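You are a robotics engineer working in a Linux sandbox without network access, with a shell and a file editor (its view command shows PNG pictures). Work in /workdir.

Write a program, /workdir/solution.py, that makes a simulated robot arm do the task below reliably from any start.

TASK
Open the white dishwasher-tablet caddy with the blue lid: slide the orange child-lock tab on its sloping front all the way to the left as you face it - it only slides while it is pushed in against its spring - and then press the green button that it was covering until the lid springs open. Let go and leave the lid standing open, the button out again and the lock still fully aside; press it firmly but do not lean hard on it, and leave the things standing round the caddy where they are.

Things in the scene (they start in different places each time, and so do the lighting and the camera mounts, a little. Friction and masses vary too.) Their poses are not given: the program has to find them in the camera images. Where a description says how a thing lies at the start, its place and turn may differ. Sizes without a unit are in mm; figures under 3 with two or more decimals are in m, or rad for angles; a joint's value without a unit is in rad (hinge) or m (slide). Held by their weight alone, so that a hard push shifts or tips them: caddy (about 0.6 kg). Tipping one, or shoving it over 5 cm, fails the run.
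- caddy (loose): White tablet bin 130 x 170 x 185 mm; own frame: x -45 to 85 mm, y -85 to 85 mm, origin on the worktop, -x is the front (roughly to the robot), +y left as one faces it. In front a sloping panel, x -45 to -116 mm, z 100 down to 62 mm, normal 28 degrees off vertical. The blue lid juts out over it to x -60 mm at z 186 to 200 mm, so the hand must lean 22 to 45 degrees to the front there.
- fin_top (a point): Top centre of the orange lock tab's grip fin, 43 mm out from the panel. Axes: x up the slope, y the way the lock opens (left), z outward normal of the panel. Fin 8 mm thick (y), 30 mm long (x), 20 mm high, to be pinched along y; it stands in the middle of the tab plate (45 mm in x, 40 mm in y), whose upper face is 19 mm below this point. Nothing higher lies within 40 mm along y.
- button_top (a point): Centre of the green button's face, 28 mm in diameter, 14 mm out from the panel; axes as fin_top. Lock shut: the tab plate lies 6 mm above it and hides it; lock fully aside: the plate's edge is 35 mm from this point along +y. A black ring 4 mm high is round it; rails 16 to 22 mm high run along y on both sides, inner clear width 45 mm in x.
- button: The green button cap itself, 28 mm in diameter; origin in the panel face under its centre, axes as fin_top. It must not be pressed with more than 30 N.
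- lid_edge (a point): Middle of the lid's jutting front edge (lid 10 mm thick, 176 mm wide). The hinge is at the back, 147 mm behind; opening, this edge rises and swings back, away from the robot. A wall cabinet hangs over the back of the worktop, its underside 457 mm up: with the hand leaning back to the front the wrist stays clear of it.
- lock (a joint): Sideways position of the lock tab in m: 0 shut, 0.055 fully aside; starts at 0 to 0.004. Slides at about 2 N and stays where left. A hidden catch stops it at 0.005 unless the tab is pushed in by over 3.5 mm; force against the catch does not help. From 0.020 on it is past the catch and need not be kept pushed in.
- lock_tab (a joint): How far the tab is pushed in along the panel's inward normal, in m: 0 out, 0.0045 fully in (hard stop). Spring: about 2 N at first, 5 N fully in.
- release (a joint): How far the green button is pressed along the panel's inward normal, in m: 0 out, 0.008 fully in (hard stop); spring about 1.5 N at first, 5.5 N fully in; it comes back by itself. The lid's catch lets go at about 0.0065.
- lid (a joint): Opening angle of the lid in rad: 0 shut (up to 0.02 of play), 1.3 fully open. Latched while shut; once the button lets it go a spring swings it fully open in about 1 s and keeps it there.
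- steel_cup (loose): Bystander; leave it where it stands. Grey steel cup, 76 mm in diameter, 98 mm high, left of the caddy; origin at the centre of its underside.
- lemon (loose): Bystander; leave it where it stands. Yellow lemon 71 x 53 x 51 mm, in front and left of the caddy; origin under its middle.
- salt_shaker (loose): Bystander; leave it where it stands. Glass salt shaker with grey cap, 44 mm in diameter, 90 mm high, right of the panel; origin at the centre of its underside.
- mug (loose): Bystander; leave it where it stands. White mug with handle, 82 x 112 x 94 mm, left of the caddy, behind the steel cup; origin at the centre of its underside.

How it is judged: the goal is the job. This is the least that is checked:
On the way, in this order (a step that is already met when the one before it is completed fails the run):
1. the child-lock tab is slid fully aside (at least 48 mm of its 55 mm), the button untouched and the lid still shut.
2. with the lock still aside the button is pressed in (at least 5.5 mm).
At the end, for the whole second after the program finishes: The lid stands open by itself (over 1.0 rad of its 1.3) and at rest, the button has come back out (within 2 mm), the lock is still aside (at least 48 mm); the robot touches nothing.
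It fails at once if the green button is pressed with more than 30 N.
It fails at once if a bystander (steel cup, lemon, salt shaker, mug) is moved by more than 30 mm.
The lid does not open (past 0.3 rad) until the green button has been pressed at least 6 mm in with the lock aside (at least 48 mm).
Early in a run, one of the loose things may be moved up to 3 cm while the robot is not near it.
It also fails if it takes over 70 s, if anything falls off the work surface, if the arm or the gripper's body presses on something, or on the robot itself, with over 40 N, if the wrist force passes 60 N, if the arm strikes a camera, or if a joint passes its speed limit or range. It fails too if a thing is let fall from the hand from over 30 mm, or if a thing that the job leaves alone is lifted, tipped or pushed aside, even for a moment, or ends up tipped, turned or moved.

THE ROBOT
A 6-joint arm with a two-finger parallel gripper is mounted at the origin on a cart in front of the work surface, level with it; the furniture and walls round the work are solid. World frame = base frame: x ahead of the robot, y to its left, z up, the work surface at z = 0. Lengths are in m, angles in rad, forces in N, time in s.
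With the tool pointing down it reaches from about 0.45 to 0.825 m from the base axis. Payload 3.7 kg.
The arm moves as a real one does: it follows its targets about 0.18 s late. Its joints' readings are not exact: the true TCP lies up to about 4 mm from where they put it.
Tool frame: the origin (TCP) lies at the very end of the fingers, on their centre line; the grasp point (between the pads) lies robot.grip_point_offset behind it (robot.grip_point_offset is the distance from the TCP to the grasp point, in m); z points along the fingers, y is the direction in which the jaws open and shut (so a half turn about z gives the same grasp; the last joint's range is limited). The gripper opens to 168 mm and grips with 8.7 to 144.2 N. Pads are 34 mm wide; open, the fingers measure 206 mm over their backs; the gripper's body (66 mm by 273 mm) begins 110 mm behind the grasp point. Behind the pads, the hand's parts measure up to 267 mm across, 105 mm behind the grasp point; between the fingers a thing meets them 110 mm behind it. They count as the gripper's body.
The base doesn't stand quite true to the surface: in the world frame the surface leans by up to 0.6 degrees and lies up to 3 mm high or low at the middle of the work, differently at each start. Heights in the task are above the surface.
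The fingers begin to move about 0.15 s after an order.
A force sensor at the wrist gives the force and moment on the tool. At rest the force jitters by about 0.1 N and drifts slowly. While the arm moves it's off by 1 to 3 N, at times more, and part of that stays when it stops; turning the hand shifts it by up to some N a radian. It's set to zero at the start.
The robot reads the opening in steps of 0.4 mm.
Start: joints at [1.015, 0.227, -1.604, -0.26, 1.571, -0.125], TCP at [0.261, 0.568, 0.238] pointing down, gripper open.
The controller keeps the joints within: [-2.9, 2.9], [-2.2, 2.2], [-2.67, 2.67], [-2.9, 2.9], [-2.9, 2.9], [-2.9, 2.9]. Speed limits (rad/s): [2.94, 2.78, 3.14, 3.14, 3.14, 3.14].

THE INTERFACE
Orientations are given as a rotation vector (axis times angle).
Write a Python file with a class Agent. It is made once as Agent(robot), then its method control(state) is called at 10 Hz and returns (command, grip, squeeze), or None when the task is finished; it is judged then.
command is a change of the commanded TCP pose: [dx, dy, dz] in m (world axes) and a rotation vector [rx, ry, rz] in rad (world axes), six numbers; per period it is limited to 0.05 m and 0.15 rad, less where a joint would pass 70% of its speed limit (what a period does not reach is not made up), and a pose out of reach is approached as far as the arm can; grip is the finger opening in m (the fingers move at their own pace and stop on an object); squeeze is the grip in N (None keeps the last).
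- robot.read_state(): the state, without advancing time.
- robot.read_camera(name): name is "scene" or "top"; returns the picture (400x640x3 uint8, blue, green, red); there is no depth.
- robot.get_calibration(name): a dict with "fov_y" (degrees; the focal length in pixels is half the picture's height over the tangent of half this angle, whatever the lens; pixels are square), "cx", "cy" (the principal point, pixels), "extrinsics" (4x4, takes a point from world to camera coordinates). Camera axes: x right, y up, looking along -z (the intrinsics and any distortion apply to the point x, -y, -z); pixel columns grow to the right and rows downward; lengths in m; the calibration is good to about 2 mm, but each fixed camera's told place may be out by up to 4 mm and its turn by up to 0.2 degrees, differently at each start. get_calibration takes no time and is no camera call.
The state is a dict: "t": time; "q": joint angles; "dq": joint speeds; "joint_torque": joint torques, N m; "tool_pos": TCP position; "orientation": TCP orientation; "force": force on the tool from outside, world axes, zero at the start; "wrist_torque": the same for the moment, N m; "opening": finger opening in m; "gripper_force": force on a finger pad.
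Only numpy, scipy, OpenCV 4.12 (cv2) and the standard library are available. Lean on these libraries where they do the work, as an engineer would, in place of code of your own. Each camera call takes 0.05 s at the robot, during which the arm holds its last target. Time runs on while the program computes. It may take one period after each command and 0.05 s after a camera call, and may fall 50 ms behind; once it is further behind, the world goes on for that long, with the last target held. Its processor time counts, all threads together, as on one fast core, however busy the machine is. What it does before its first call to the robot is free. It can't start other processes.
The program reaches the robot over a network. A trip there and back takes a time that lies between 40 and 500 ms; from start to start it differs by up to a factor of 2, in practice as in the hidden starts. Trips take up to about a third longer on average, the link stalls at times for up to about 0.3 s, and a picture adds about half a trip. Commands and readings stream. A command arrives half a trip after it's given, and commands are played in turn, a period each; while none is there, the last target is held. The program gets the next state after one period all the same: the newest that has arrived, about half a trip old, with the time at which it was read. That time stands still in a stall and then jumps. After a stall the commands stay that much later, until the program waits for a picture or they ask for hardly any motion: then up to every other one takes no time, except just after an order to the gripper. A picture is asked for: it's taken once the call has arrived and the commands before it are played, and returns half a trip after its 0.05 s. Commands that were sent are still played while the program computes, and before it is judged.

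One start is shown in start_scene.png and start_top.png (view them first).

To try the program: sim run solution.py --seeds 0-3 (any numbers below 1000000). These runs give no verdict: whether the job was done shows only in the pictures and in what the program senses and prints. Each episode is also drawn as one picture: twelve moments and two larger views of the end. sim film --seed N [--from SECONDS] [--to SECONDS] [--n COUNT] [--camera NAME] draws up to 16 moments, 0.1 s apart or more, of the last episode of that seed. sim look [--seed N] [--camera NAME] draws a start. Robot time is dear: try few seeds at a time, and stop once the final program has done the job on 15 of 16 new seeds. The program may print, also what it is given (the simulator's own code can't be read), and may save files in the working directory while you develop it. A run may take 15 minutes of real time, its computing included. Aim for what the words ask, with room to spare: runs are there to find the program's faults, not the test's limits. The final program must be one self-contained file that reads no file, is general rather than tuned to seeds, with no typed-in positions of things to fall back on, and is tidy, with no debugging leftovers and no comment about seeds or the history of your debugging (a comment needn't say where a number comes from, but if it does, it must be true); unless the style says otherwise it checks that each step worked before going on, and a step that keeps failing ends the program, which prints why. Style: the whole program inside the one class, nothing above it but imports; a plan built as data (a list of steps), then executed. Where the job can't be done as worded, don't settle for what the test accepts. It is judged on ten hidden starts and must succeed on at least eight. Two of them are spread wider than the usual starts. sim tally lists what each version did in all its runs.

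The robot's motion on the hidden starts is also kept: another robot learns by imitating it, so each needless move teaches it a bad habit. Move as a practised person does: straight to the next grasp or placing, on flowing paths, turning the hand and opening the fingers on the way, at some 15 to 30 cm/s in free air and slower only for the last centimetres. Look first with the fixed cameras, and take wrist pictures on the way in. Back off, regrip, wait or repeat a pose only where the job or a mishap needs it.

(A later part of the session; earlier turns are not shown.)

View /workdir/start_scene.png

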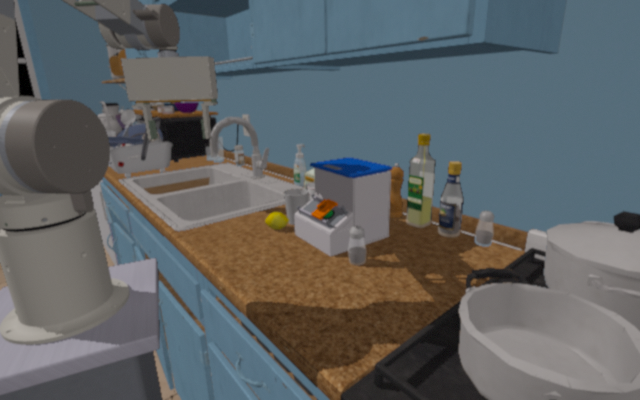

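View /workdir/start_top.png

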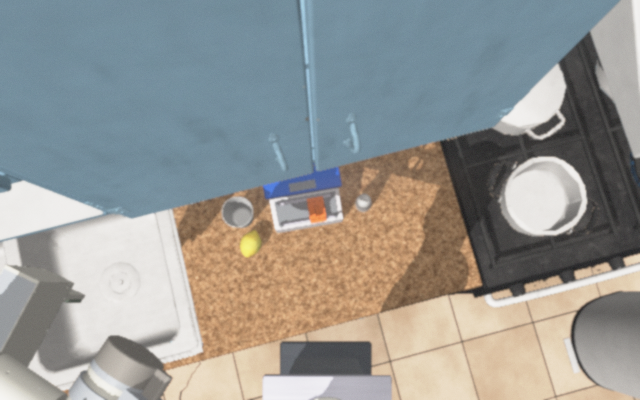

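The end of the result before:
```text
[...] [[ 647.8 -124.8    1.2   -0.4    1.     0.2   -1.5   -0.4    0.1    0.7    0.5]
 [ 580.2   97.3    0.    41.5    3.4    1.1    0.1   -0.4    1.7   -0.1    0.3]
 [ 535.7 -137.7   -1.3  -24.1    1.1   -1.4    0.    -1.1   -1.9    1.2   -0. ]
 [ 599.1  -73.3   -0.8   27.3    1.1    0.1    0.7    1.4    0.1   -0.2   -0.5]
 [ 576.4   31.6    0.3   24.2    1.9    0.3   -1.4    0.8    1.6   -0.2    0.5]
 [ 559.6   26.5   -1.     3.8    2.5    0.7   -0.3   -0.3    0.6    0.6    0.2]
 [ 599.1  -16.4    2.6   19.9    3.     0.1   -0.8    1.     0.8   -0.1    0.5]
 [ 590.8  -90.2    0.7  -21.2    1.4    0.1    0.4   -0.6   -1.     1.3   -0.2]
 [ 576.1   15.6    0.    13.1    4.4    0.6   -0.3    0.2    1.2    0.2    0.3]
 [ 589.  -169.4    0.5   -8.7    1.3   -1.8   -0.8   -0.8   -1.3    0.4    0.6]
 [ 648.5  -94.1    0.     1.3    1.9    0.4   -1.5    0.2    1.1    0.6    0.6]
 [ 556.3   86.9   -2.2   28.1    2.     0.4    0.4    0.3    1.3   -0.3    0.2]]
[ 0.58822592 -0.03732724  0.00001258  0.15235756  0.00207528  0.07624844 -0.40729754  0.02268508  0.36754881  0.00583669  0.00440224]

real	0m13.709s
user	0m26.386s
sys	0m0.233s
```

```bash
cd /workdir; cat > dev/core.py <<'E'
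import itertools

import cv2
import numpy as np
from scipy.ndimage import map_coordinates
from scipy.optimize import least_squares
from scipy.spatial.transform import Rotation


class Agent:
    DT = 0.1
    SLOPE = Rotation.from_rotvec([0.0, -np.radians(28.0), 0.0])
    BUTTON = np.array([-0.0803, -0.028, 0.0815])
    LID = ((-0.060, 0.084), (-0.087, 0.087), (0.188, 0.196))
    TAB = (((-0.0225, 0.0225), (-0.020, 0.020), (0.020, 0.024)),
           ((-0.015, 0.015), (-0.004, 0.004), (0.024, 0.043)),
           ((0.0225, 0.032), (-0.020, 0.020), (0.017, 0.022)),
           ((-0.032, -0.0225), (-0.020, 0.020), (0.017, 0.022)))

    def control(self, state):
        self.state = state
        return next(self.run, None)

    # ---- vision
    @staticmethod
    def corners(box):
        return np.array(list(itertools.product(*box)))

    def boxes(self, part, lock):
        if part == "lid":
            return [self.corners(self.LID)]
        return [self.SLOPE.apply(self.corners(b) + [0, lock, 0]) + self.BUTTON for b in self.TAB]

    @staticmethod
    def place(pose, points):
        c, s = np.cos(pose[3]), np.sin(pose[3])
        return points @ np.array([[c, s, 0], [-s, c, 0], [0, 0, 1]]) + pose[:3]

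    def project(self, cam, points):
        cal = self.cal[cam]
        p = points @ cal["extrinsics"][:3, :3].T + cal["extrinsics"][:3, 3]
        f = 200 / np.tan(np.radians(cal["fov_y"]) / 2)
        return np.stack([cal["cx"] - f * p[:, 0] / p[:, 2], cal["cy"] + f * p[:, 1] / p[:, 2]], 1)
E
cat > dev/probe.py <<'E'
import sys; sys.path.insert(0,'/workdir/dev')
import numpy as np, pickle, cv2
from scipy.spatial.transform import Rotation as Rot
X=np.array([.5596,.0265,-.001,np.radians(3.8)])  # offline fit of this start, probe only
class Agent:
    def __init__(s,r):
        s.r=r;s.st=r.read_state();s.p=s.st['tool_pos'].copy();s.R=Rot.from_rotvec(s.st['orientation']);s.g=.168;s.log=[];s.pics=[];s.tag='';s.gen=s.run();s.sq=20
    def control(s,st):
        s.st=st;s.log.append((s.tag,s.p.copy(),s.R.as_rotvec(),st));c=next(s.gen,None)
        if c is None: pickle.dump((s.log,s.pics,{n:s.r.get_calibration(n) for n in('scene','top')},s.P.as_matrix(),s.o),open('/workdir/data/probe.pkl','wb'))
        return c
    def to(s,p,R=None):
        R=s.R if R is None else R
        c=np.r_[p-s.p,(R*s.R.inv()).as_rotvec()];s.p=p.copy();s.R=R;return c,s.g,s.sq
    def move(s,p,R,T):
        p0=s.p.copy();R0=s.R;w=(R*R0.inv()).as_rotvec();n=int(T*10)
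        for i in range(1,n+1):
            u=i/n;u=u*u*(3-2*u);yield s.to(p0+u*(p-p0),Rot.from_rotvec(u*w)*R0)
    def hold(s,n):
        for i in range(n): yield s.to(s.p)
    def pic(s): s.pics.append((s.r.read_camera('scene'),s.r.read_camera('top'),s.r.read_state()))
    def run(s):
        s.pic()
        Y=Rot.from_rotvec([0,0,X[3]]);s.P=P=Y*Rot.from_rotvec([0,-np.radians(28),0]);s.o=o=X[:3]+Y.apply([-.0803,-.028,.0815])
        H=P*Rot.from_rotvec([np.pi,0,0]);at=lambda *v:o+P.apply(v)
        s.g=.03;s.tag='go'
        yield from s.move(at(0,.002,.16),H,3)
        yield from s.move(at(0,.002,.075),H,1)
        yield from s.hold(6);s.pic()
        s.tag='down';yield from s.move(at(0,.002,.034),H,1);yield from s.hold(8);s.pic()
        f0=s.st['force'].copy();s.tag='touch';z=.034
        while P.inv().apply(s.st['force']-f0)[2]<7 and z>.012:
            z-=.0004;yield s.to(at(0,.002,z))
        s.tag='hold';yield from s.hold(8);s.pic()
        s.tag='up';yield from s.move(at(0,.002,.075),H,1.5)
        s.g=0;yield from s.hold(12);s.pic()
E
sim run dev/probe.py --seeds 5; cat > dev/pl.py <<'E'
import pickle,numpy as np,cv2
from scipy.spatial.transform import Rotation as Rot
np.set_printoptions(suppress=True,linewidth=200,precision=2,floatmode='fixed')
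log,pics,cal,P,o=pickle.load(open('data/probe.pkl','rb'))
for tag,p,r,st in log[25:]:
    print('%-6s%5.2f'%(tag,st['t']),(p-o)@P*1e3,(st['tool_pos']-o)@P*1e3,st['force']@P,st['wrist_torque']@P*100,'%.1f'%(st['opening']*1e3))
print(log[-1][3]['q'])
cv2.imwrite('pics/a.png',np.vstack([np.hstack([cv2.resize(p[0][90:240,230:340],None,fx=4.3,fy=4.3,interpolation=cv2.INTER_CUBIC) for p in pics[1:]]),np.hstack([cv2.resize(p[1][180:330,270:380],None,fx=4.3,fy=4.3,interpolation=cv2.INTER_CUBIC) for p in pics[1:]])]))
E
python3 dev/pl.py; ls pics
```

View /workdir/pics/a.png

```text
seed 5: ran (20.01 s)
  peaks (forces smoothed over 0.04 s; joint_speed as a share of its limit): {'wrist_N': 2.56, 'joint_speed': 0.29}
seed 5 drawn, picture: /workdir/pics/film_13_5.png
1 run
go     3.22 [ -6.43  45.38 164.78] [ -0.75 125.79 186.43] [ 2.74 -1.23  0.78] [-13.59  95.21   3.60] 29.9
go     3.33 [ -4.22  30.46 163.13] [  7.08 100.75 187.16] [ 0.55 -1.00  2.90] [-14.94  99.11   6.62] 29.9
go     3.41 [ -2.43  18.40 161.81] [ 11.80  82.88 187.18] [-1.32 -0.47  0.65] [-11.80 105.19   4.57] 29.9
go     3.48 [ -1.11   9.46 160.82] [ 15.97  67.95 187.40] [-1.62 -1.03  1.36] [-11.35 104.51   4.90] 29.9
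go     3.61 [ -0.28   3.91 160.21] [ 21.88  45.92 187.61] [-0.15 -0.15  0.67] [-12.79 107.88   2.23] 29.9
go     3.68 [  0.00   2.00 160.00] [ 24.55  34.67 187.38] [ 0.83 -0.08 -0.32] [-10.20 111.26   2.80] 29.9
go     3.81 [ -0.00   2.00 157.62] [ 27.85  19.56 186.81] [ 0.16 -0.93 -0.74] [-11.77 111.41   2.24] 29.9
go     3.92 [ -0.00   2.00 151.16] [ 29.62  10.85 186.20] [ 0.07 -1.66 -0.95] [-16.37 114.26   2.41] 29.9
go     4.03 [  0.00   2.00 141.64] [ 30.54   6.67 185.58] [ 0.83 -1.12 -0.20] [ -8.40 117.68   0.64] 29.9
go     4.12 [  0.00   2.00 130.08] [ 31.70   5.23 185.23] [-0.10 -0.48  0.41] [ -5.69 120.58   2.50] 29.9
go     4.22 [ -0.00   2.00 117.50] [ 33.91   4.33 183.20] [ 0.12 -0.64  0.67] [ -5.07 123.84   1.97] 29.9
go     4.32 [  0.00   2.00 104.92] [ 36.16   4.01 178.60] [ 0.01 -0.59  1.08] [ -2.50 119.14   0.54] 29.9
go     4.42 [ 0.00  2.00 93.36] [ 39.20   3.51 170.28] [ 1.35 -0.51  0.71] [ -3.05 116.02   1.00] 29.9
go     4.53 [ 0.00  2.00 83.84] [ 42.24   3.11 160.43] [-0.29 -0.68  1.19] [ -5.75 113.01   2.83] 29.9
go     4.62 [-0.00  2.00 77.38] [ 45.04   2.79 149.19] [ 1.64  0.26 -0.42] [ -2.79 108.99   0.67] 29.9
go     4.72 [ 0.00  2.00 75.00] [ 47.21   2.57 137.50] [ 0.85 -0.48  0.11] [ -7.33 109.24   2.98] 29.9
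go     4.83 [ 0.00  2.00 75.00] [ 48.58   2.47 126.45] [-0.77  0.11 -0.90] [ -4.36 110.64   2.71] 29.9
go     4.92 [ 0.00  2.00 75.00] [ 49.12   2.48 117.21] [-0.18  0.15 -1.20] [ -4.97 108.03   3.86] 29.9
go     5.03 [ 0.00  2.00 75.00] [ 49.09   2.54 110.97] [ 0.39  0.56 -1.06] [ -3.14 105.59   0.42] 29.9
go     5.12 [ 0.00  2.00 75.00] [ 49.54   2.28 108.82] [ 0.42  0.01 -0.82] [ -3.86 111.35   1.76] 29.9
go     5.22 [ 0.00  2.00 75.00] [ 51.26   1.71 109.60] [ 0.55 -0.56  0.71] [ -4.19 109.87   1.05] 29.9
go     5.33 [ 0.00  2.00 75.00] [ 51.96   1.46 110.08] [ 0.77 -0.48 -0.25] [ -6.63 108.31   1.56] 29.9
down   6.04 [ 0.00  2.00 73.85] [ 51.46   1.35 109.35] [ 0.71 -1.01 -0.38] [ -6.90 109.36   1.78] 29.9
down   6.15 [-0.00  2.00 70.74] [ 51.45   1.35 109.33] [ 0.56 -0.84 -0.13] [ -6.70 108.49   3.43] 29.9
down   6.25 [ 0.00  2.00 66.14] [ 51.68   1.25 109.29] [ 0.48 -0.69 -0.25] [ -6.13 110.16   1.83] 29.9
down   6.34 [-0.00  2.00 60.57] [ 52.15   1.00 108.63] [ 0.51 -0.67  0.38] [ -4.08 108.17   1.80] 29.9
down   6.46 [ 0.00  2.00 54.50] [ 52.26   0.97 105.75] [ 0.51 -0.27 -0.12] [ -2.42 110.47   0.08] 29.9
down   6.55 [ 0.00  2.00 48.43] [ 52.39   1.03 102.15] [ 0.05 -0.83  0.31] [ -5.33 112.23   2.78] 29.9
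down   6.66 [-0.00  2.00 42.86] [52.20  1.13 96.36] [ 2.04 -0.76  0.23] [ -5.85 108.60   1.05] 29.9
down   6.74 [ 0.00  2.00 38.26] [51.89  1.18 91.33] [-2.26 -1.57  4.15] [ -2.63 164.18   5.34] 29.9
down   6.86 [ 0.00  2.00 35.15] [51.11  1.32 84.12] [-1.11  0.27  1.57] [  2.57 141.34   5.39] 29.9
down   6.96 [ 0.00  2.00 34.00] [50.80  1.43 78.51] [ 0.40 -0.15 -0.69] [ -1.15 107.90   0.74] 29.9
down   7.06 [ 0.00  2.00 34.00] [50.48  1.50 73.50] [ 0.29 -0.32  0.14] [ -4.33 112.01   3.51] 29.9
down   7.16 [ 0.00  2.00 34.00] [50.42  1.51 69.93] [-0.59 -0.79  0.14] [ -5.90 118.30   4.78] 29.9
down   7.26 [ 0.00  2.00 34.00] [50.85  1.41 68.42] [-1.23 -0.96  1.23] [  1.71 146.12   7.68] 29.9
down   7.35 [ 0.00  2.00 34.00] [51.54  1.29 68.40] [-1.60 -0.29 -1.25] [ -2.25 159.33   8.52] 29.9
down   7.46 [ 0.00  2.00 34.00] [52.08  1.15 68.73] [-1.91 -0.65 -1.76] [ -5.31 166.15   8.20] 29.9
down   7.56 [ 0.00  2.00 34.00] [52.43  1.08 68.86] [-1.54 -0.24 -1.79] [ -4.12 162.59   7.87] 29.9
down   7.66 [ 0.00  2.00 34.00] [52.44  1.07 68.75] [-1.58 -0.25 -1.02] [ -1.44 158.71   7.05] 29.9
down   7.76 [ 0.00  2.00 34.00] [52.45  1.06 68.66] [-1.48 -0.20 -0.46] [ -0.89 156.48   6.99] 29.9
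touch  8.50 [-0.00  2.00 33.60] [52.40  1.07 68.50] [-1.14 -0.23  0.77] [  2.31 144.54   6.18] 29.9
touch  8.60 [-0.00  2.00 33.20] [52.39  1.07 68.49] [-1.20 -0.12  0.77] [  1.61 144.59   5.76] 29.9
touch  8.68 [ 0.00  2.00 32.80] [52.37  1.08 68.45] [-0.93 -0.34  0.71] [ -0.12 140.87   5.49] 29.9
touch  8.79 [ 0.00  2.00 32.40] [52.41  1.08 68.26] [-0.98 -0.46  1.50] [  0.23 144.74   6.74] 29.9
touch  8.90 [ 0.00  2.00 32.00] [52.30  1.12 67.78] [-0.31 -0.68  0.76] [ -4.98 127.26   5.76] 29.9
touch  8.99 [-0.00  2.00 31.60] [52.23  1.15 67.36] [-0.27 -0.81  0.60] [ -4.73 121.01   3.97] 29.9
touch  9.08 [-0.00  2.00 31.20] [52.21  1.18 66.98] [-0.19 -0.41  0.67] [ -3.48 120.64   3.09] 29.9
touch  9.20 [ 0.00  2.00 30.80] [52.21  1.21 66.53] [ 0.13 -0.46  0.65] [ -3.18 121.80   2.67] 29.9
touch  9.28 [ 0.00  2.00 30.40] [52.21  1.23 66.21] [-0.13 -0.44  1.00] [ -2.07 125.38   3.40] 29.9
touch  9.28 [-0.00  2.00 30.00] [52.21  1.23 66.21] [-0.13 -0.44  1.00] [ -2.07 125.38   3.40] 29.9
touch  9.49 [-0.00  2.00 29.60] [52.21  1.27 65.38] [-0.38 -0.67  1.55] [ -1.80 136.32   5.76] 29.9
touch  9.59 [ 0.00  2.00 29.20] [52.18  1.29 64.98] [-0.49 -0.80  1.56] [ -2.47 134.45   3.84] 29.9
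touch  9.70 [ 0.00  2.00 28.80] [52.22  1.31 64.65] [-0.54 -0.43  1.56] [ -0.37 142.38   4.70] 29.9
touch  9.80 [-0.00  2.00 28.40] [52.27  1.32 64.31] [-0.54 -0.60  1.59] [ -0.10 140.83   4.59] 29.9
touch  9.88 [-0.00  2.00 28.00] [52.26  1.33 63.97] [-0.87 -0.26  1.67] [ -0.93 143.70   3.85] 29.9
touch 10.00 [ 0.00  2.00 27.60] [52.25  1.36 63.48] [-0.79 -0.50  1.37] [ -2.45 140.33   5.46] 29.9
touch 10.10 [ 0.00  2.00 27.20] [52.25  1.38 63.08] [-0.67 -0.39  1.22] [ -3.70 140.77   5.80] 29.9
touch 10.19 [-0.00  2.00 26.80] [52.25  1.35 62.72] [-0.79 -0.38  1.24] [  1.67 144.82   6.84] 29.9
touch 10.26 [-0.00  2.00 26.40] [52.23  1.33 62.45] [-0.91 -0.59  1.00] [  1.52 142.36   5.65] 29.9
touch 10.40 [ 0.00  2.00 26.00] [52.23  1.27 61.89] [-0.92 -0.41  1.32] [  1.79 142.36   4.31] 29.9
touch 10.49 [ 0.00  2.00 25.60] [52.22  1.24 61.53] [-0.95  0.09  1.30] [  3.71 143.21   4.54] 29.9
touch 10.59 [-0.00  2.00 25.20] [52.22  1.22 61.13] [-0.96 -0.28  1.25] [  1.61 142.76   5.65] 29.9
touch 10.70 [-0.00  2.00 24.80] [52.22  1.21 60.70] [-1.07 -0.50  1.66] [  1.38 142.98   4.81] 29.9
touch 10.78 [ 0.00  2.00 24.40] [52.22  1.20 60.36] [-0.47 -0.50  1.54] [  2.71 142.98   5.25] 29.9
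touch 10.90 [ 0.00  2.00 24.00] [52.22  1.20 59.90] [-1.08 -0.49  1.82] [  1.68 144.58   5.73] 29.9
touch 11.00 [-0.00  2.00 23.60] [52.21  1.20 59.49] [-0.89 -0.43  1.61] [  1.24 145.22   5.66] 29.9
touch 11.10 [-0.00  2.00 23.20] [52.21  1.20 59.10] [-0.78 -0.30  1.46] [  0.56 142.79   5.57] 29.9
touch 11.20 [ 0.00  2.00 22.80] [52.22  1.20 58.70] [-0.74 -0.45  1.36] [ -1.33 142.87   5.30] 29.9
touch 11.28 [ 0.00  2.00 22.40] [52.22  1.20 58.40] [-0.56 -0.43  1.08] [ -1.64 141.52   5.26] 29.9
touch 11.40 [-0.00  2.00 22.00] [52.22  1.20 57.90] [-0.92 -0.21  0.97] [ -0.04 142.16   5.80] 29.9
touch 11.49 [-0.00  2.00 21.60] [52.22  1.20 57.53] [-0.97 -0.20  1.34] [ -0.53 141.96   5.53] 29.9
touch 11.59 [ 0.00  2.00 21.20] [52.22  1.20 57.13] [-0.60 -0.10  1.32] [  0.64 141.68   3.21] 29.9
touch 11.68 [ 0.00  2.00 20.80] [52.22  1.20 56.76] [-0.67 -0.53  1.50] [  0.31 140.99   6.18] 29.9
touch 11.77 [-0.00  2.00 20.40] [52.22  1.21 56.43] [-1.26 -0.29  1.53] [  0.34 143.07   8.14] 29.9
touch 11.90 [-0.00  2.00 20.00] [52.22  1.20 55.90] [-1.22 -0.70  1.55] [  0.45 146.85   6.22] 29.9
touch 11.99 [ 0.00  2.00 19.60] [52.22  1.20 55.53] [-0.92 -0.31  1.60] [  1.48 144.09   5.74] 29.9
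touch 12.09 [ 0.00  2.00 19.20] [52.22  1.20 55.13] [-0.92 -0.29  1.47] [  1.42 144.15   5.20] 29.9
touch 12.18 [-0.00  2.00 18.80] [52.21  1.20 54.76] [-0.83 -0.71  1.58] [  0.89 144.56   6.70] 29.9
touch 12.30 [-0.00  2.00 18.40] [52.21  1.21 54.29] [-1.30 -0.28  1.51] [ -1.02 144.62   7.16] 29.9
touch 12.40 [ 0.00  2.00 18.00] [52.21  1.20 53.89] [-0.94 -0.65  1.64] [ -1.16 145.61   7.75] 29.9
touch 12.49 [ 0.00  2.00 17.60] [52.22  1.20 53.53] [-1.01 -0.39  1.49] [ -0.45 144.39   6.98] 29.9
touch 12.59 [-0.00  2.00 17.20] [52.22  1.20 53.13] [-1.11 -0.64  1.68] [  0.59 145.65   7.47] 29.9
touch 12.67 [-0.00  2.00 16.80] [52.22  1.21 52.83] [-1.17 -1.03  1.71] [ -1.39 143.75   7.12] 29.9
touch 12.78 [ 0.00  2.00 16.40] [52.22  1.20 52.39] [-1.02 -0.61  2.05] [  1.59 146.33   7.49] 29.9
touch 12.89 [ 0.00  2.00 16.00] [52.21  1.20 51.93] [-1.07 -0.48  1.72] [  1.36 145.06   6.39] 29.9
touch 12.99 [-0.00  2.00 15.60] [52.22  1.20 51.53] [-1.27 -0.44  1.91] [  1.13 145.63   5.61] 29.9
touch 13.09 [-0.00  2.00 15.20] [52.22  1.20 51.13] [-1.04 -0.29  1.50] [ -0.72 144.23   6.85] 29.9
touch 13.18 [ 0.00  2.00 14.80] [52.21  1.20 50.76] [-1.33 -0.78  1.36] [ -1.11 145.77   6.54] 29.9
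touch 13.29 [ 0.00  2.00 14.40] [52.21  1.20 50.33] [-1.24 -0.65  1.54] [ -1.25 144.11   7.85] 29.9
touch 13.40 [-0.00  2.00 14.00] [52.21  1.20 49.89] [-1.04 -0.58  1.30] [ -1.44 142.89   6.76] 29.9
touch 13.50 [-0.00  2.00 13.60] [52.21  1.20 49.49] [-1.10 -0.75  1.18] [ -3.07 142.46   6.49] 29.9
touch 13.60 [ 0.00  2.00 13.20] [52.21  1.20 49.09] [-1.00 -0.37  1.21] [ -1.76 139.68   6.25] 29.9
touch 13.69 [ 0.00  2.00 12.80] [52.22  1.20 48.73] [-1.18 -0.88  1.10] [ -3.22 140.32   6.87] 29.9
touch 13.79 [-0.00  2.00 12.40] [52.22  1.20 48.33] [-1.05 -0.77  1.04] [ -1.39 140.29   5.63] 29.9
touch 13.89 [-0.00  2.00 12.00] [52.21  1.20 47.93] [-0.85 -0.63  1.18] [ -2.38 139.11   5.90] 29.9
hold  14.00 [-0.00  2.00 12.00] [52.21  1.21 47.49] [-0.49 -0.61  1.75] [ -0.10 140.60   3.36] 29.9
hold  14.10 [-0.00  2.00 12.00] [52.22  1.20 47.09] [-1.07 -0.33  1.67] [ -0.21 143.06   5.67] 29.9
hold  14.18 [-0.00  2.00 12.00] [52.21  1.20 46.79] [-0.90 -0.19  1.37] [  0.03 138.78   6.53] 29.9
hold  14.30 [-0.00  2.00 12.00] [52.13  1.23 46.41] [-0.27 -0.57  0.64] [ -4.37 129.38   5.08] 29.9
hold  14.40 [-0.00  2.00 12.00] [52.17  1.22 46.39] [-0.58 -0.49  1.12] [ -1.74 139.06   5.20] 29.9
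hold  14.50 [-0.00  2.00 12.00] [52.19  1.21 46.40] [-1.10 -0.42  0.93] [  1.64 144.03   5.59] 29.9
hold  14.56 [-0.00  2.00 12.00] [52.20  1.21 46.41] [-1.12 -0.35  0.99] [  1.81 147.83   6.88] 29.9
hold  14.70 [-0.00  2.00 12.00] [52.22  1.20 46.42] [-1.16 -0.42  0.48] [  1.60 144.04   5.97] 29.9
up    15.43 [-0.00  2.00 12.80] [52.24  1.20 46.44] [-1.03 -0.41  0.39] [ -0.72 144.98   6.57] 29.9
up    15.51 [-0.00  2.00 15.06] [52.25  1.20 46.44] [-1.14 -0.40  0.39] [ -0.15 146.23   6.84] 29.9
up    15.62 [ 0.00  2.00 18.55] [52.28  1.19 46.48] [-1.32 -0.51  0.40] [ -1.58 148.26   7.25] 29.9
up    15.71 [-0.00  2.00 23.05] [52.16  1.27 46.73] [-0.67 -0.75 -1.12] [ -8.65 127.18   4.07] 29.9
up    15.82 [-0.00  2.00 28.33] [52.30  1.45 48.49] [-0.48 -0.70 -1.48] [ -6.14 133.98   6.09] 29.9
up    15.93 [ 0.00  2.00 34.18] [52.42  1.35 52.09] [-0.53 -0.39 -0.06] [ -4.86 116.96   3.92] 29.9
up    16.02 [-0.00  2.00 40.35] [52.63  1.16 56.54] [ 0.14 -0.60 -0.46] [ -5.69 112.44   2.12] 29.9
up    16.12 [-0.00  2.00 46.65] [52.99  1.03 61.54] [ 0.92 -1.08  0.12] [ -7.47 110.38   4.03] 29.9
up    16.22 [ 0.00  2.00 52.82] [52.81  1.01 66.09] [ 0.51 -0.71 -0.56] [ -3.46 109.27   0.38] 29.9
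up    16.32 [ 0.00  2.00 58.67] [52.77  1.00 72.30] [ 0.59 -0.83 -0.36] [ -7.95 108.82   2.11] 29.9
up    16.41 [ 0.00  2.00 63.95] [52.96  0.97 77.55] [ 0.39 -1.05  0.30] [ -5.83 110.51   2.45] 29.9
up    16.52 [ 0.00  2.00 68.45] [53.19  0.93 84.44] [ 0.57 -0.71  0.15] [ -6.99 110.05   2.28] 29.9
up    16.62 [ 0.00  2.00 71.94] [53.35  0.91 91.04] [ 0.10 -0.29 -0.05] [ -2.61 111.39   0.46] 29.9
up    16.71 [ 0.00  2.00 74.20] [53.44  0.90 95.77] [ 0.71 -0.39 -0.05] [ -6.78 110.63   3.84] 29.9
up    16.80 [ 0.00  2.00 75.00] [ 53.32   0.93 100.36] [-0.28 -0.39  1.06] [ -4.03 110.95   1.52] 29.9
up    16.92 [ 0.00  2.00 75.00] [ 52.82   1.09 104.88] [ 0.57 -0.87  0.18] [ -5.04 108.01   1.71] 29.9
up    17.02 [ 0.00  2.00 75.00] [ 52.26   1.21 107.29] [ 0.47 -0.24  0.63] [ -6.60 113.14   3.96] 29.9
up    17.12 [ 0.00  2.00 75.00] [ 52.22   1.20 108.73] [ 0.58 -1.04  0.54] [ -4.97 112.41   3.58] 29.9
up    17.21 [ 0.00  2.00 75.00] [ 52.02   1.23 108.93] [ 0.36 -0.41 -0.25] [ -4.14 110.19   3.00] 26.6
up    17.32 [ 0.00  2.00 75.00] [ 51.66   1.29 108.76] [ 0.22 -0.38 -0.00] [ -4.46 110.51   1.59] 12.0
up    17.43 [ 0.00  2.00 75.00] [ 51.67   1.30 108.81] [ 0.21 -0.29 -0.11] [ -2.66 111.37   1.56] 1.5
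up    17.51 [ 0.00  2.00 75.00] [ 51.83   1.27 108.99] [ 0.32 -0.50 -0.39] [ -4.76 110.73   2.00] 0.4
up    17.62 [ 0.00  2.00 75.00] [ 52.02   1.23 109.19] [-0.12 -0.30 -0.28] [ -3.77 111.78   3.06] 0.4
up    17.73 [ 0.00  2.00 75.00] [ 52.12   1.21 109.30] [ 0.15 -0.43 -0.31] [ -4.82 111.42   2.38] 0.4
up    17.82 [ 0.00  2.00 75.00] [ 52.15   1.21 109.34] [ 0.07 -0.42 -0.38] [ -4.62 111.81   3.99] 0.4
up    17.92 [ 0.00  2.00 75.00] [ 52.17   1.20 109.36] [ 0.15 -0.51 -0.50] [ -5.39 111.18   2.23] 0.4
up    18.02 [ 0.00  2.00 75.00] [ 52.19   1.20 109.38] [ 0.21 -0.40 -0.44] [ -5.34 110.61   1.80] 0.4
[-0.28 -0.32 -2.67 -1.18  1.72 -0.32]
a.png
b.png
c.png
film_13_5.png
look_1.png
```

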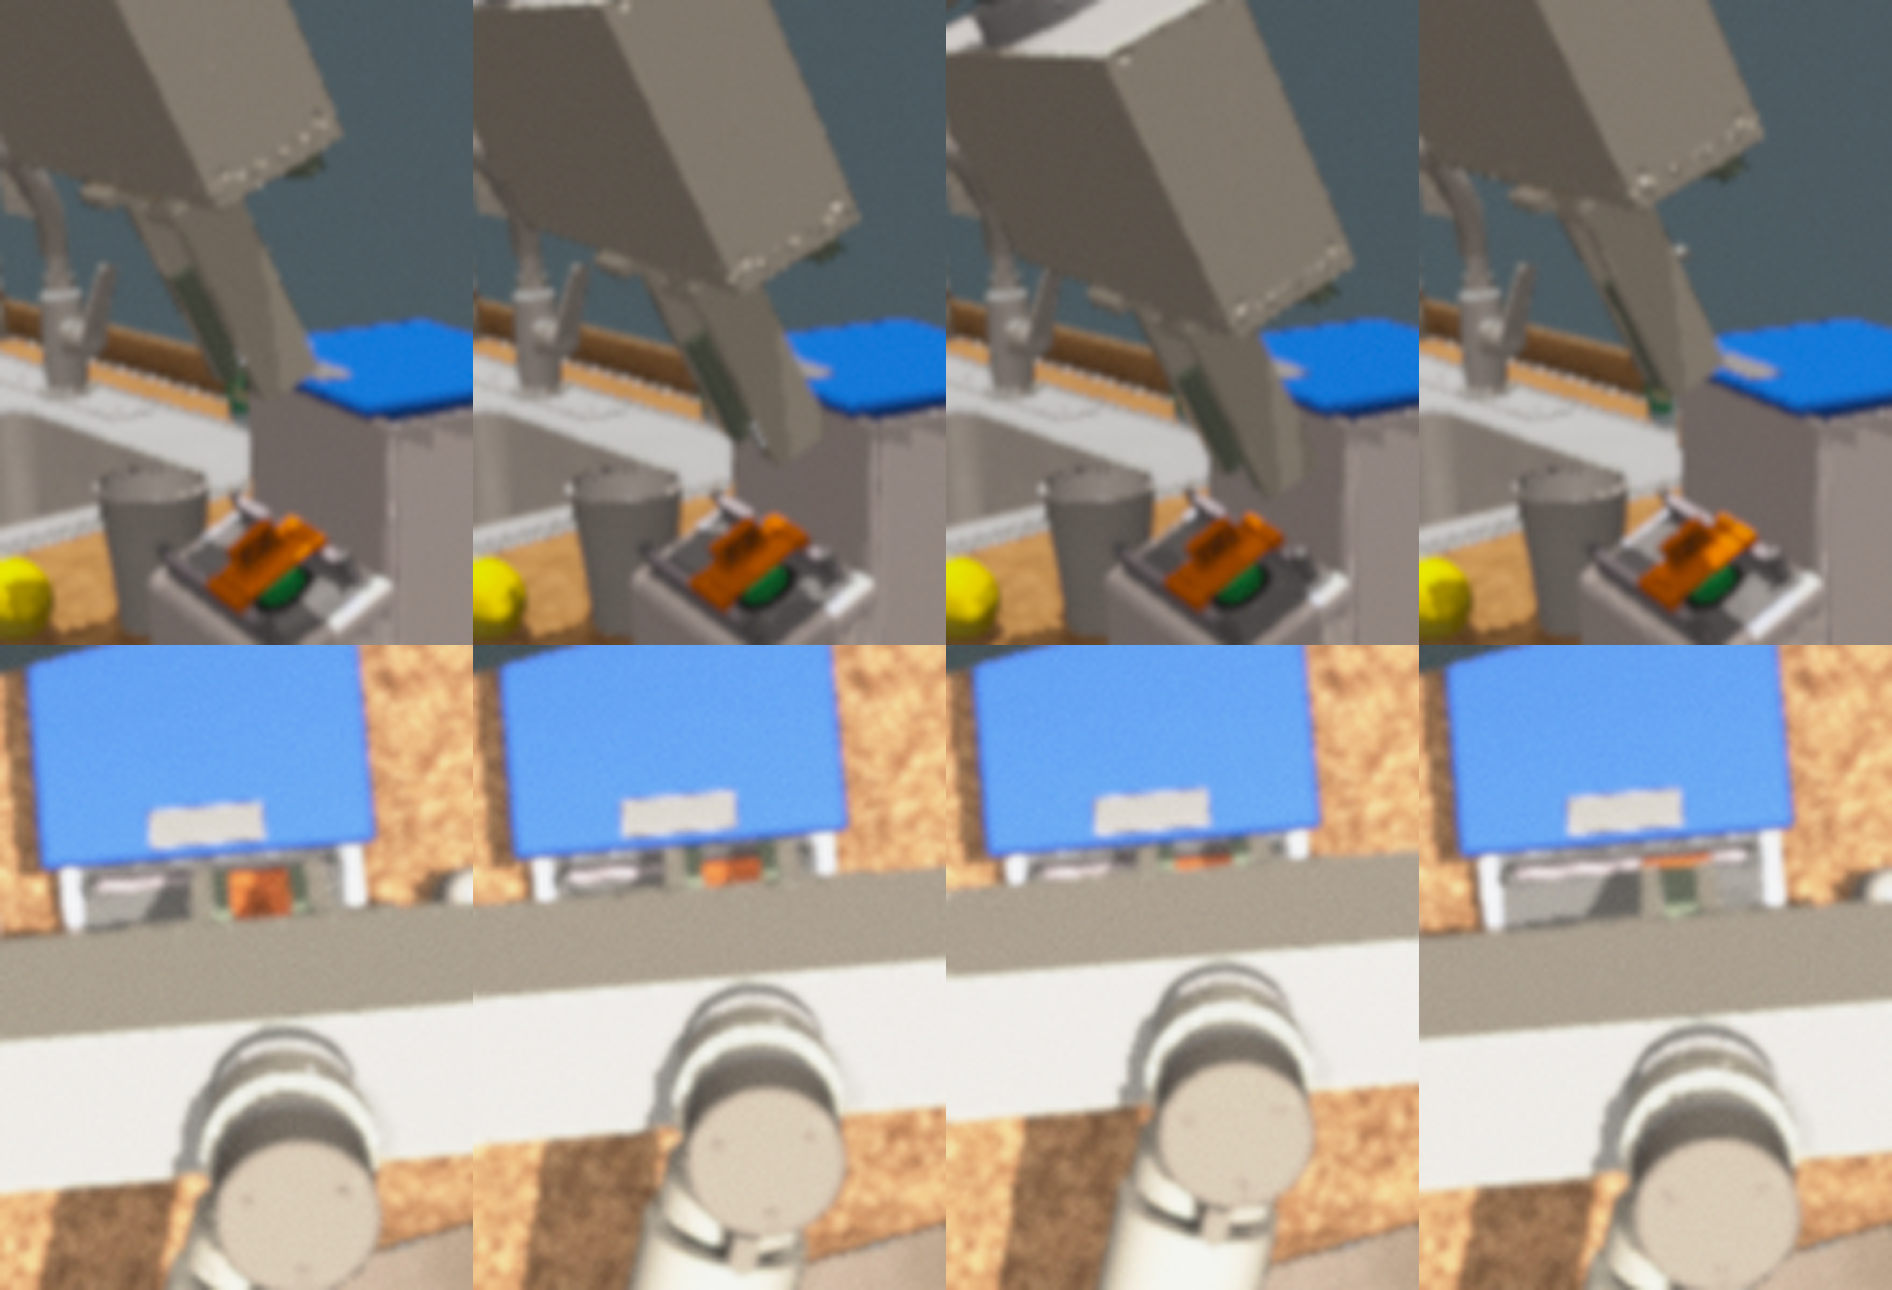

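View /workdir/pics/film_13_5.png

```bash
cd /workdir; cat > dev/kin.py <<'E'
import pickle,numpy as np
from scipy.spatial.transform import Rotation as Rot
from scipy.optimize import least_squares
import itertools
np.set_printoptions(suppress=True,linewidth=200,precision=4)
log=pickle.load(open('data/probe.pkl','rb'))[0]
Q=np.array([l[3]['q'] for l in log]);P=np.array([l[3]['tool_pos'] for l in log]);R=Rot.from_rotvec([l[3]['orientation'] for l in log])
print(np.c_[Q,P][::5][:14])
ax=np.eye(3);best=[]
for s2,a5,s5,a6,s6 in itertools.product((1,-1),range(3),(1,-1),range(3),(1,-1)):
    A=[ax[2],s2*ax[1],-s2*ax[1],s2*ax[1],s5*ax[a5],s6*ax[a6]];r=Rot.identity(len(Q));L=[]
    for a,q in zip(A,Q.T): r=r*Rot.from_rotvec(q[:,None]*a);L.append(r.as_matrix())
    T=r.inv()*R;best.append(((T*T.mean().inv()).magnitude().max(),A,T.mean().as_matrix(),L))
best.sort(key=lambda b:b[0])
for e,A,T,L in best[:2]:
    print(e,np.array(A),T,sep='\n')
    M=np.concatenate([np.tile(np.eye(3)[:,2:],(len(Q),1,1)),L[0][:,:,:2],L[1][:,:,::2],L[2][:,:,::2],L[3][:,:,::2],L[5]],2).reshape(-1,12)
    x=np.linalg.lstsq(M,P.ravel(),rcond=None)[0];print(x,np.abs(M@x-P.ravel()).max())
E
python3 dev/kin.py
```

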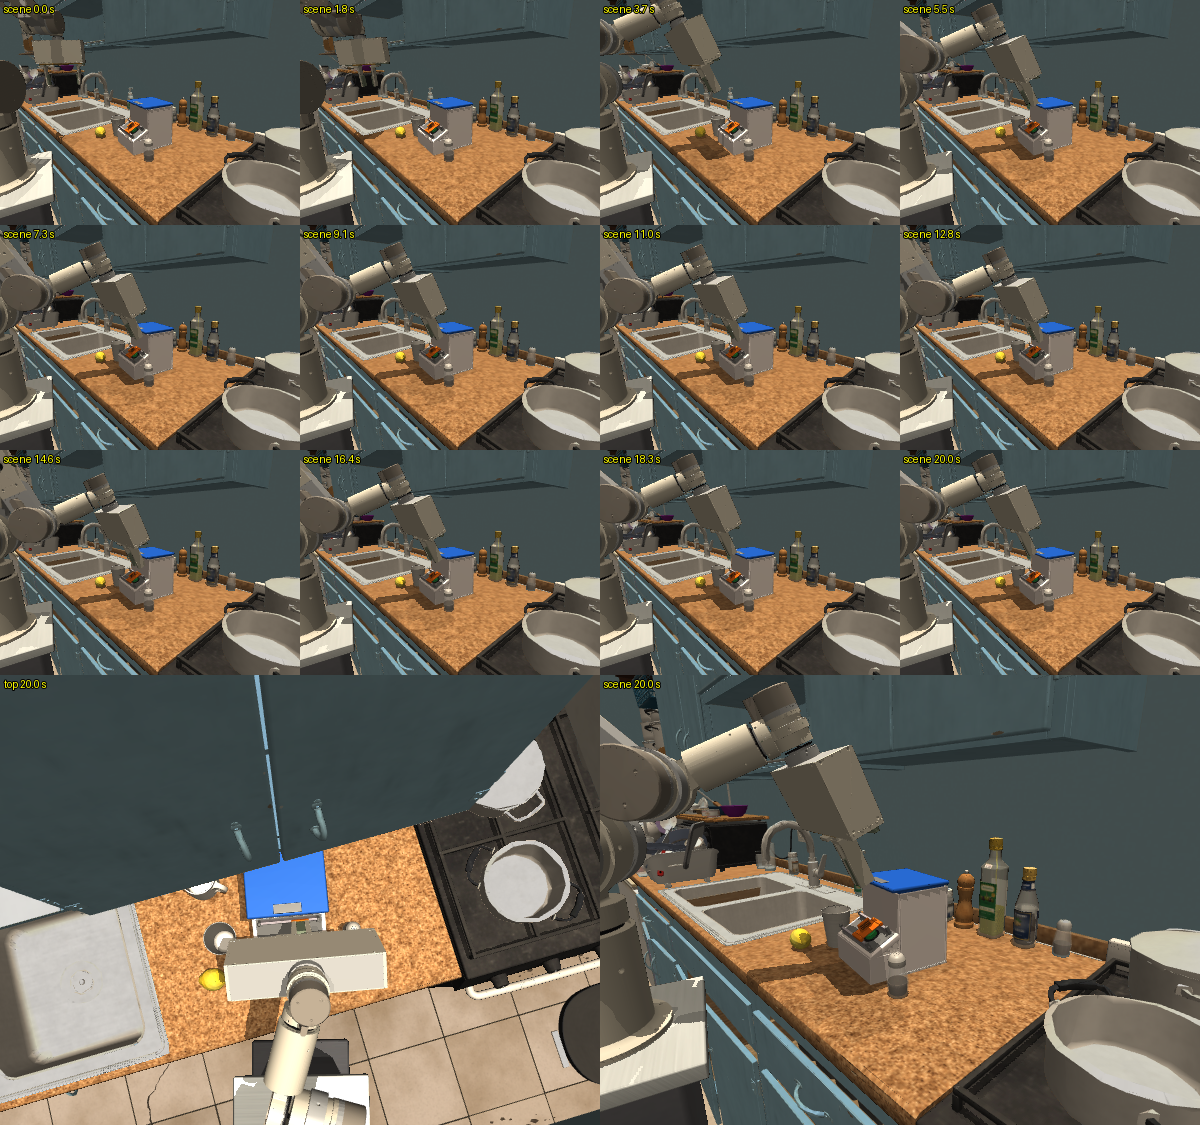

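```text
[[ 1.0149  0.2266 -1.605  -0.2595  1.5708 -0.1251  0.2607  0.5675  0.238 ]
 [ 1.0082  0.2067 -1.6353 -0.276   1.5687 -0.1193  0.2622  0.5607  0.2375]
 [ 0.9318  0.0227 -1.8882 -0.4005  1.5459 -0.0749  0.2796  0.494   0.2366]
 [ 0.7603 -0.2827 -2.2447 -0.5511  1.5175 -0.0392  0.3091  0.3785  0.2344]
 [ 0.463  -0.634  -2.5558 -0.633   1.5272 -0.0886  0.3434  0.2433  0.2305]
 [ 0.053  -0.8719 -2.6717 -0.6066  1.6166 -0.2317  0.385   0.1129  0.2448]
 [-0.2419 -0.8743 -2.6728 -0.6367  1.7106 -0.336   0.4129  0.0234  0.2575]
 [-0.3314 -0.818  -2.6728 -0.7012  1.7455 -0.3647  0.4251 -0.0062  0.2582]
 [-0.2951 -0.5042 -2.6728 -0.9983  1.7305 -0.3335  0.4583 -0.0057  0.2241]
 [-0.2782 -0.3194 -2.6727 -1.1809  1.722  -0.3176  0.475  -0.0055  0.2013]
 [-0.278  -0.3092 -2.6727 -1.1938  1.7209 -0.3162  0.4763 -0.0061  0.2009]
 [-0.2669 -0.1537 -2.6725 -1.3453  1.7165 -0.3064  0.4869 -0.0051  0.1788]
 [-0.2599 -0.0471 -2.6672 -1.4488  1.7138 -0.2999  0.4946 -0.0046  0.1651]
 [-0.2597 -0.0448 -2.6664 -1.4523  1.7136 -0.2996  0.4953 -0.0048  0.1656]]
1.2609709600486848e-15
[[ 0.  0.  1.]
 [ 0.  1.  0.]
 [-0. -1. -0.]
 [ 0.  1.  0.]
 [ 0.  0.  1.]
 [-0. -1. -0.]]
[[ 0. -1.  0.]
 [-0.  0. -1.]
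 [ 1.  0. -0.]]
[ 0.3096  0.      0.078   0.      0.3346  0.      0.3257 -0.      0.2302  0.     -0.3134  0.    ] 7.771561172376096e-16
0.09330659799891612
[[ 0.  0.  1.]
 [ 0.  1.  0.]
 [-0. -1. -0.]
 [ 0.  1.  0.]
 [-1. -0. -0.]
 [ 0.  1.  0.]]
[[ 0.0072 -0.1559  0.9878]
 [-0.9878 -0.1551 -0.0172]
 [ 0.1559 -0.9755 -0.1551]]
[ 0.319  -0.0431  0.0794 -0.0105  0.3427 -0.006   0.3379  0.3346 -0.0431  0.0007 -0.3119 -0.0014] 0.0029297551743860673
```

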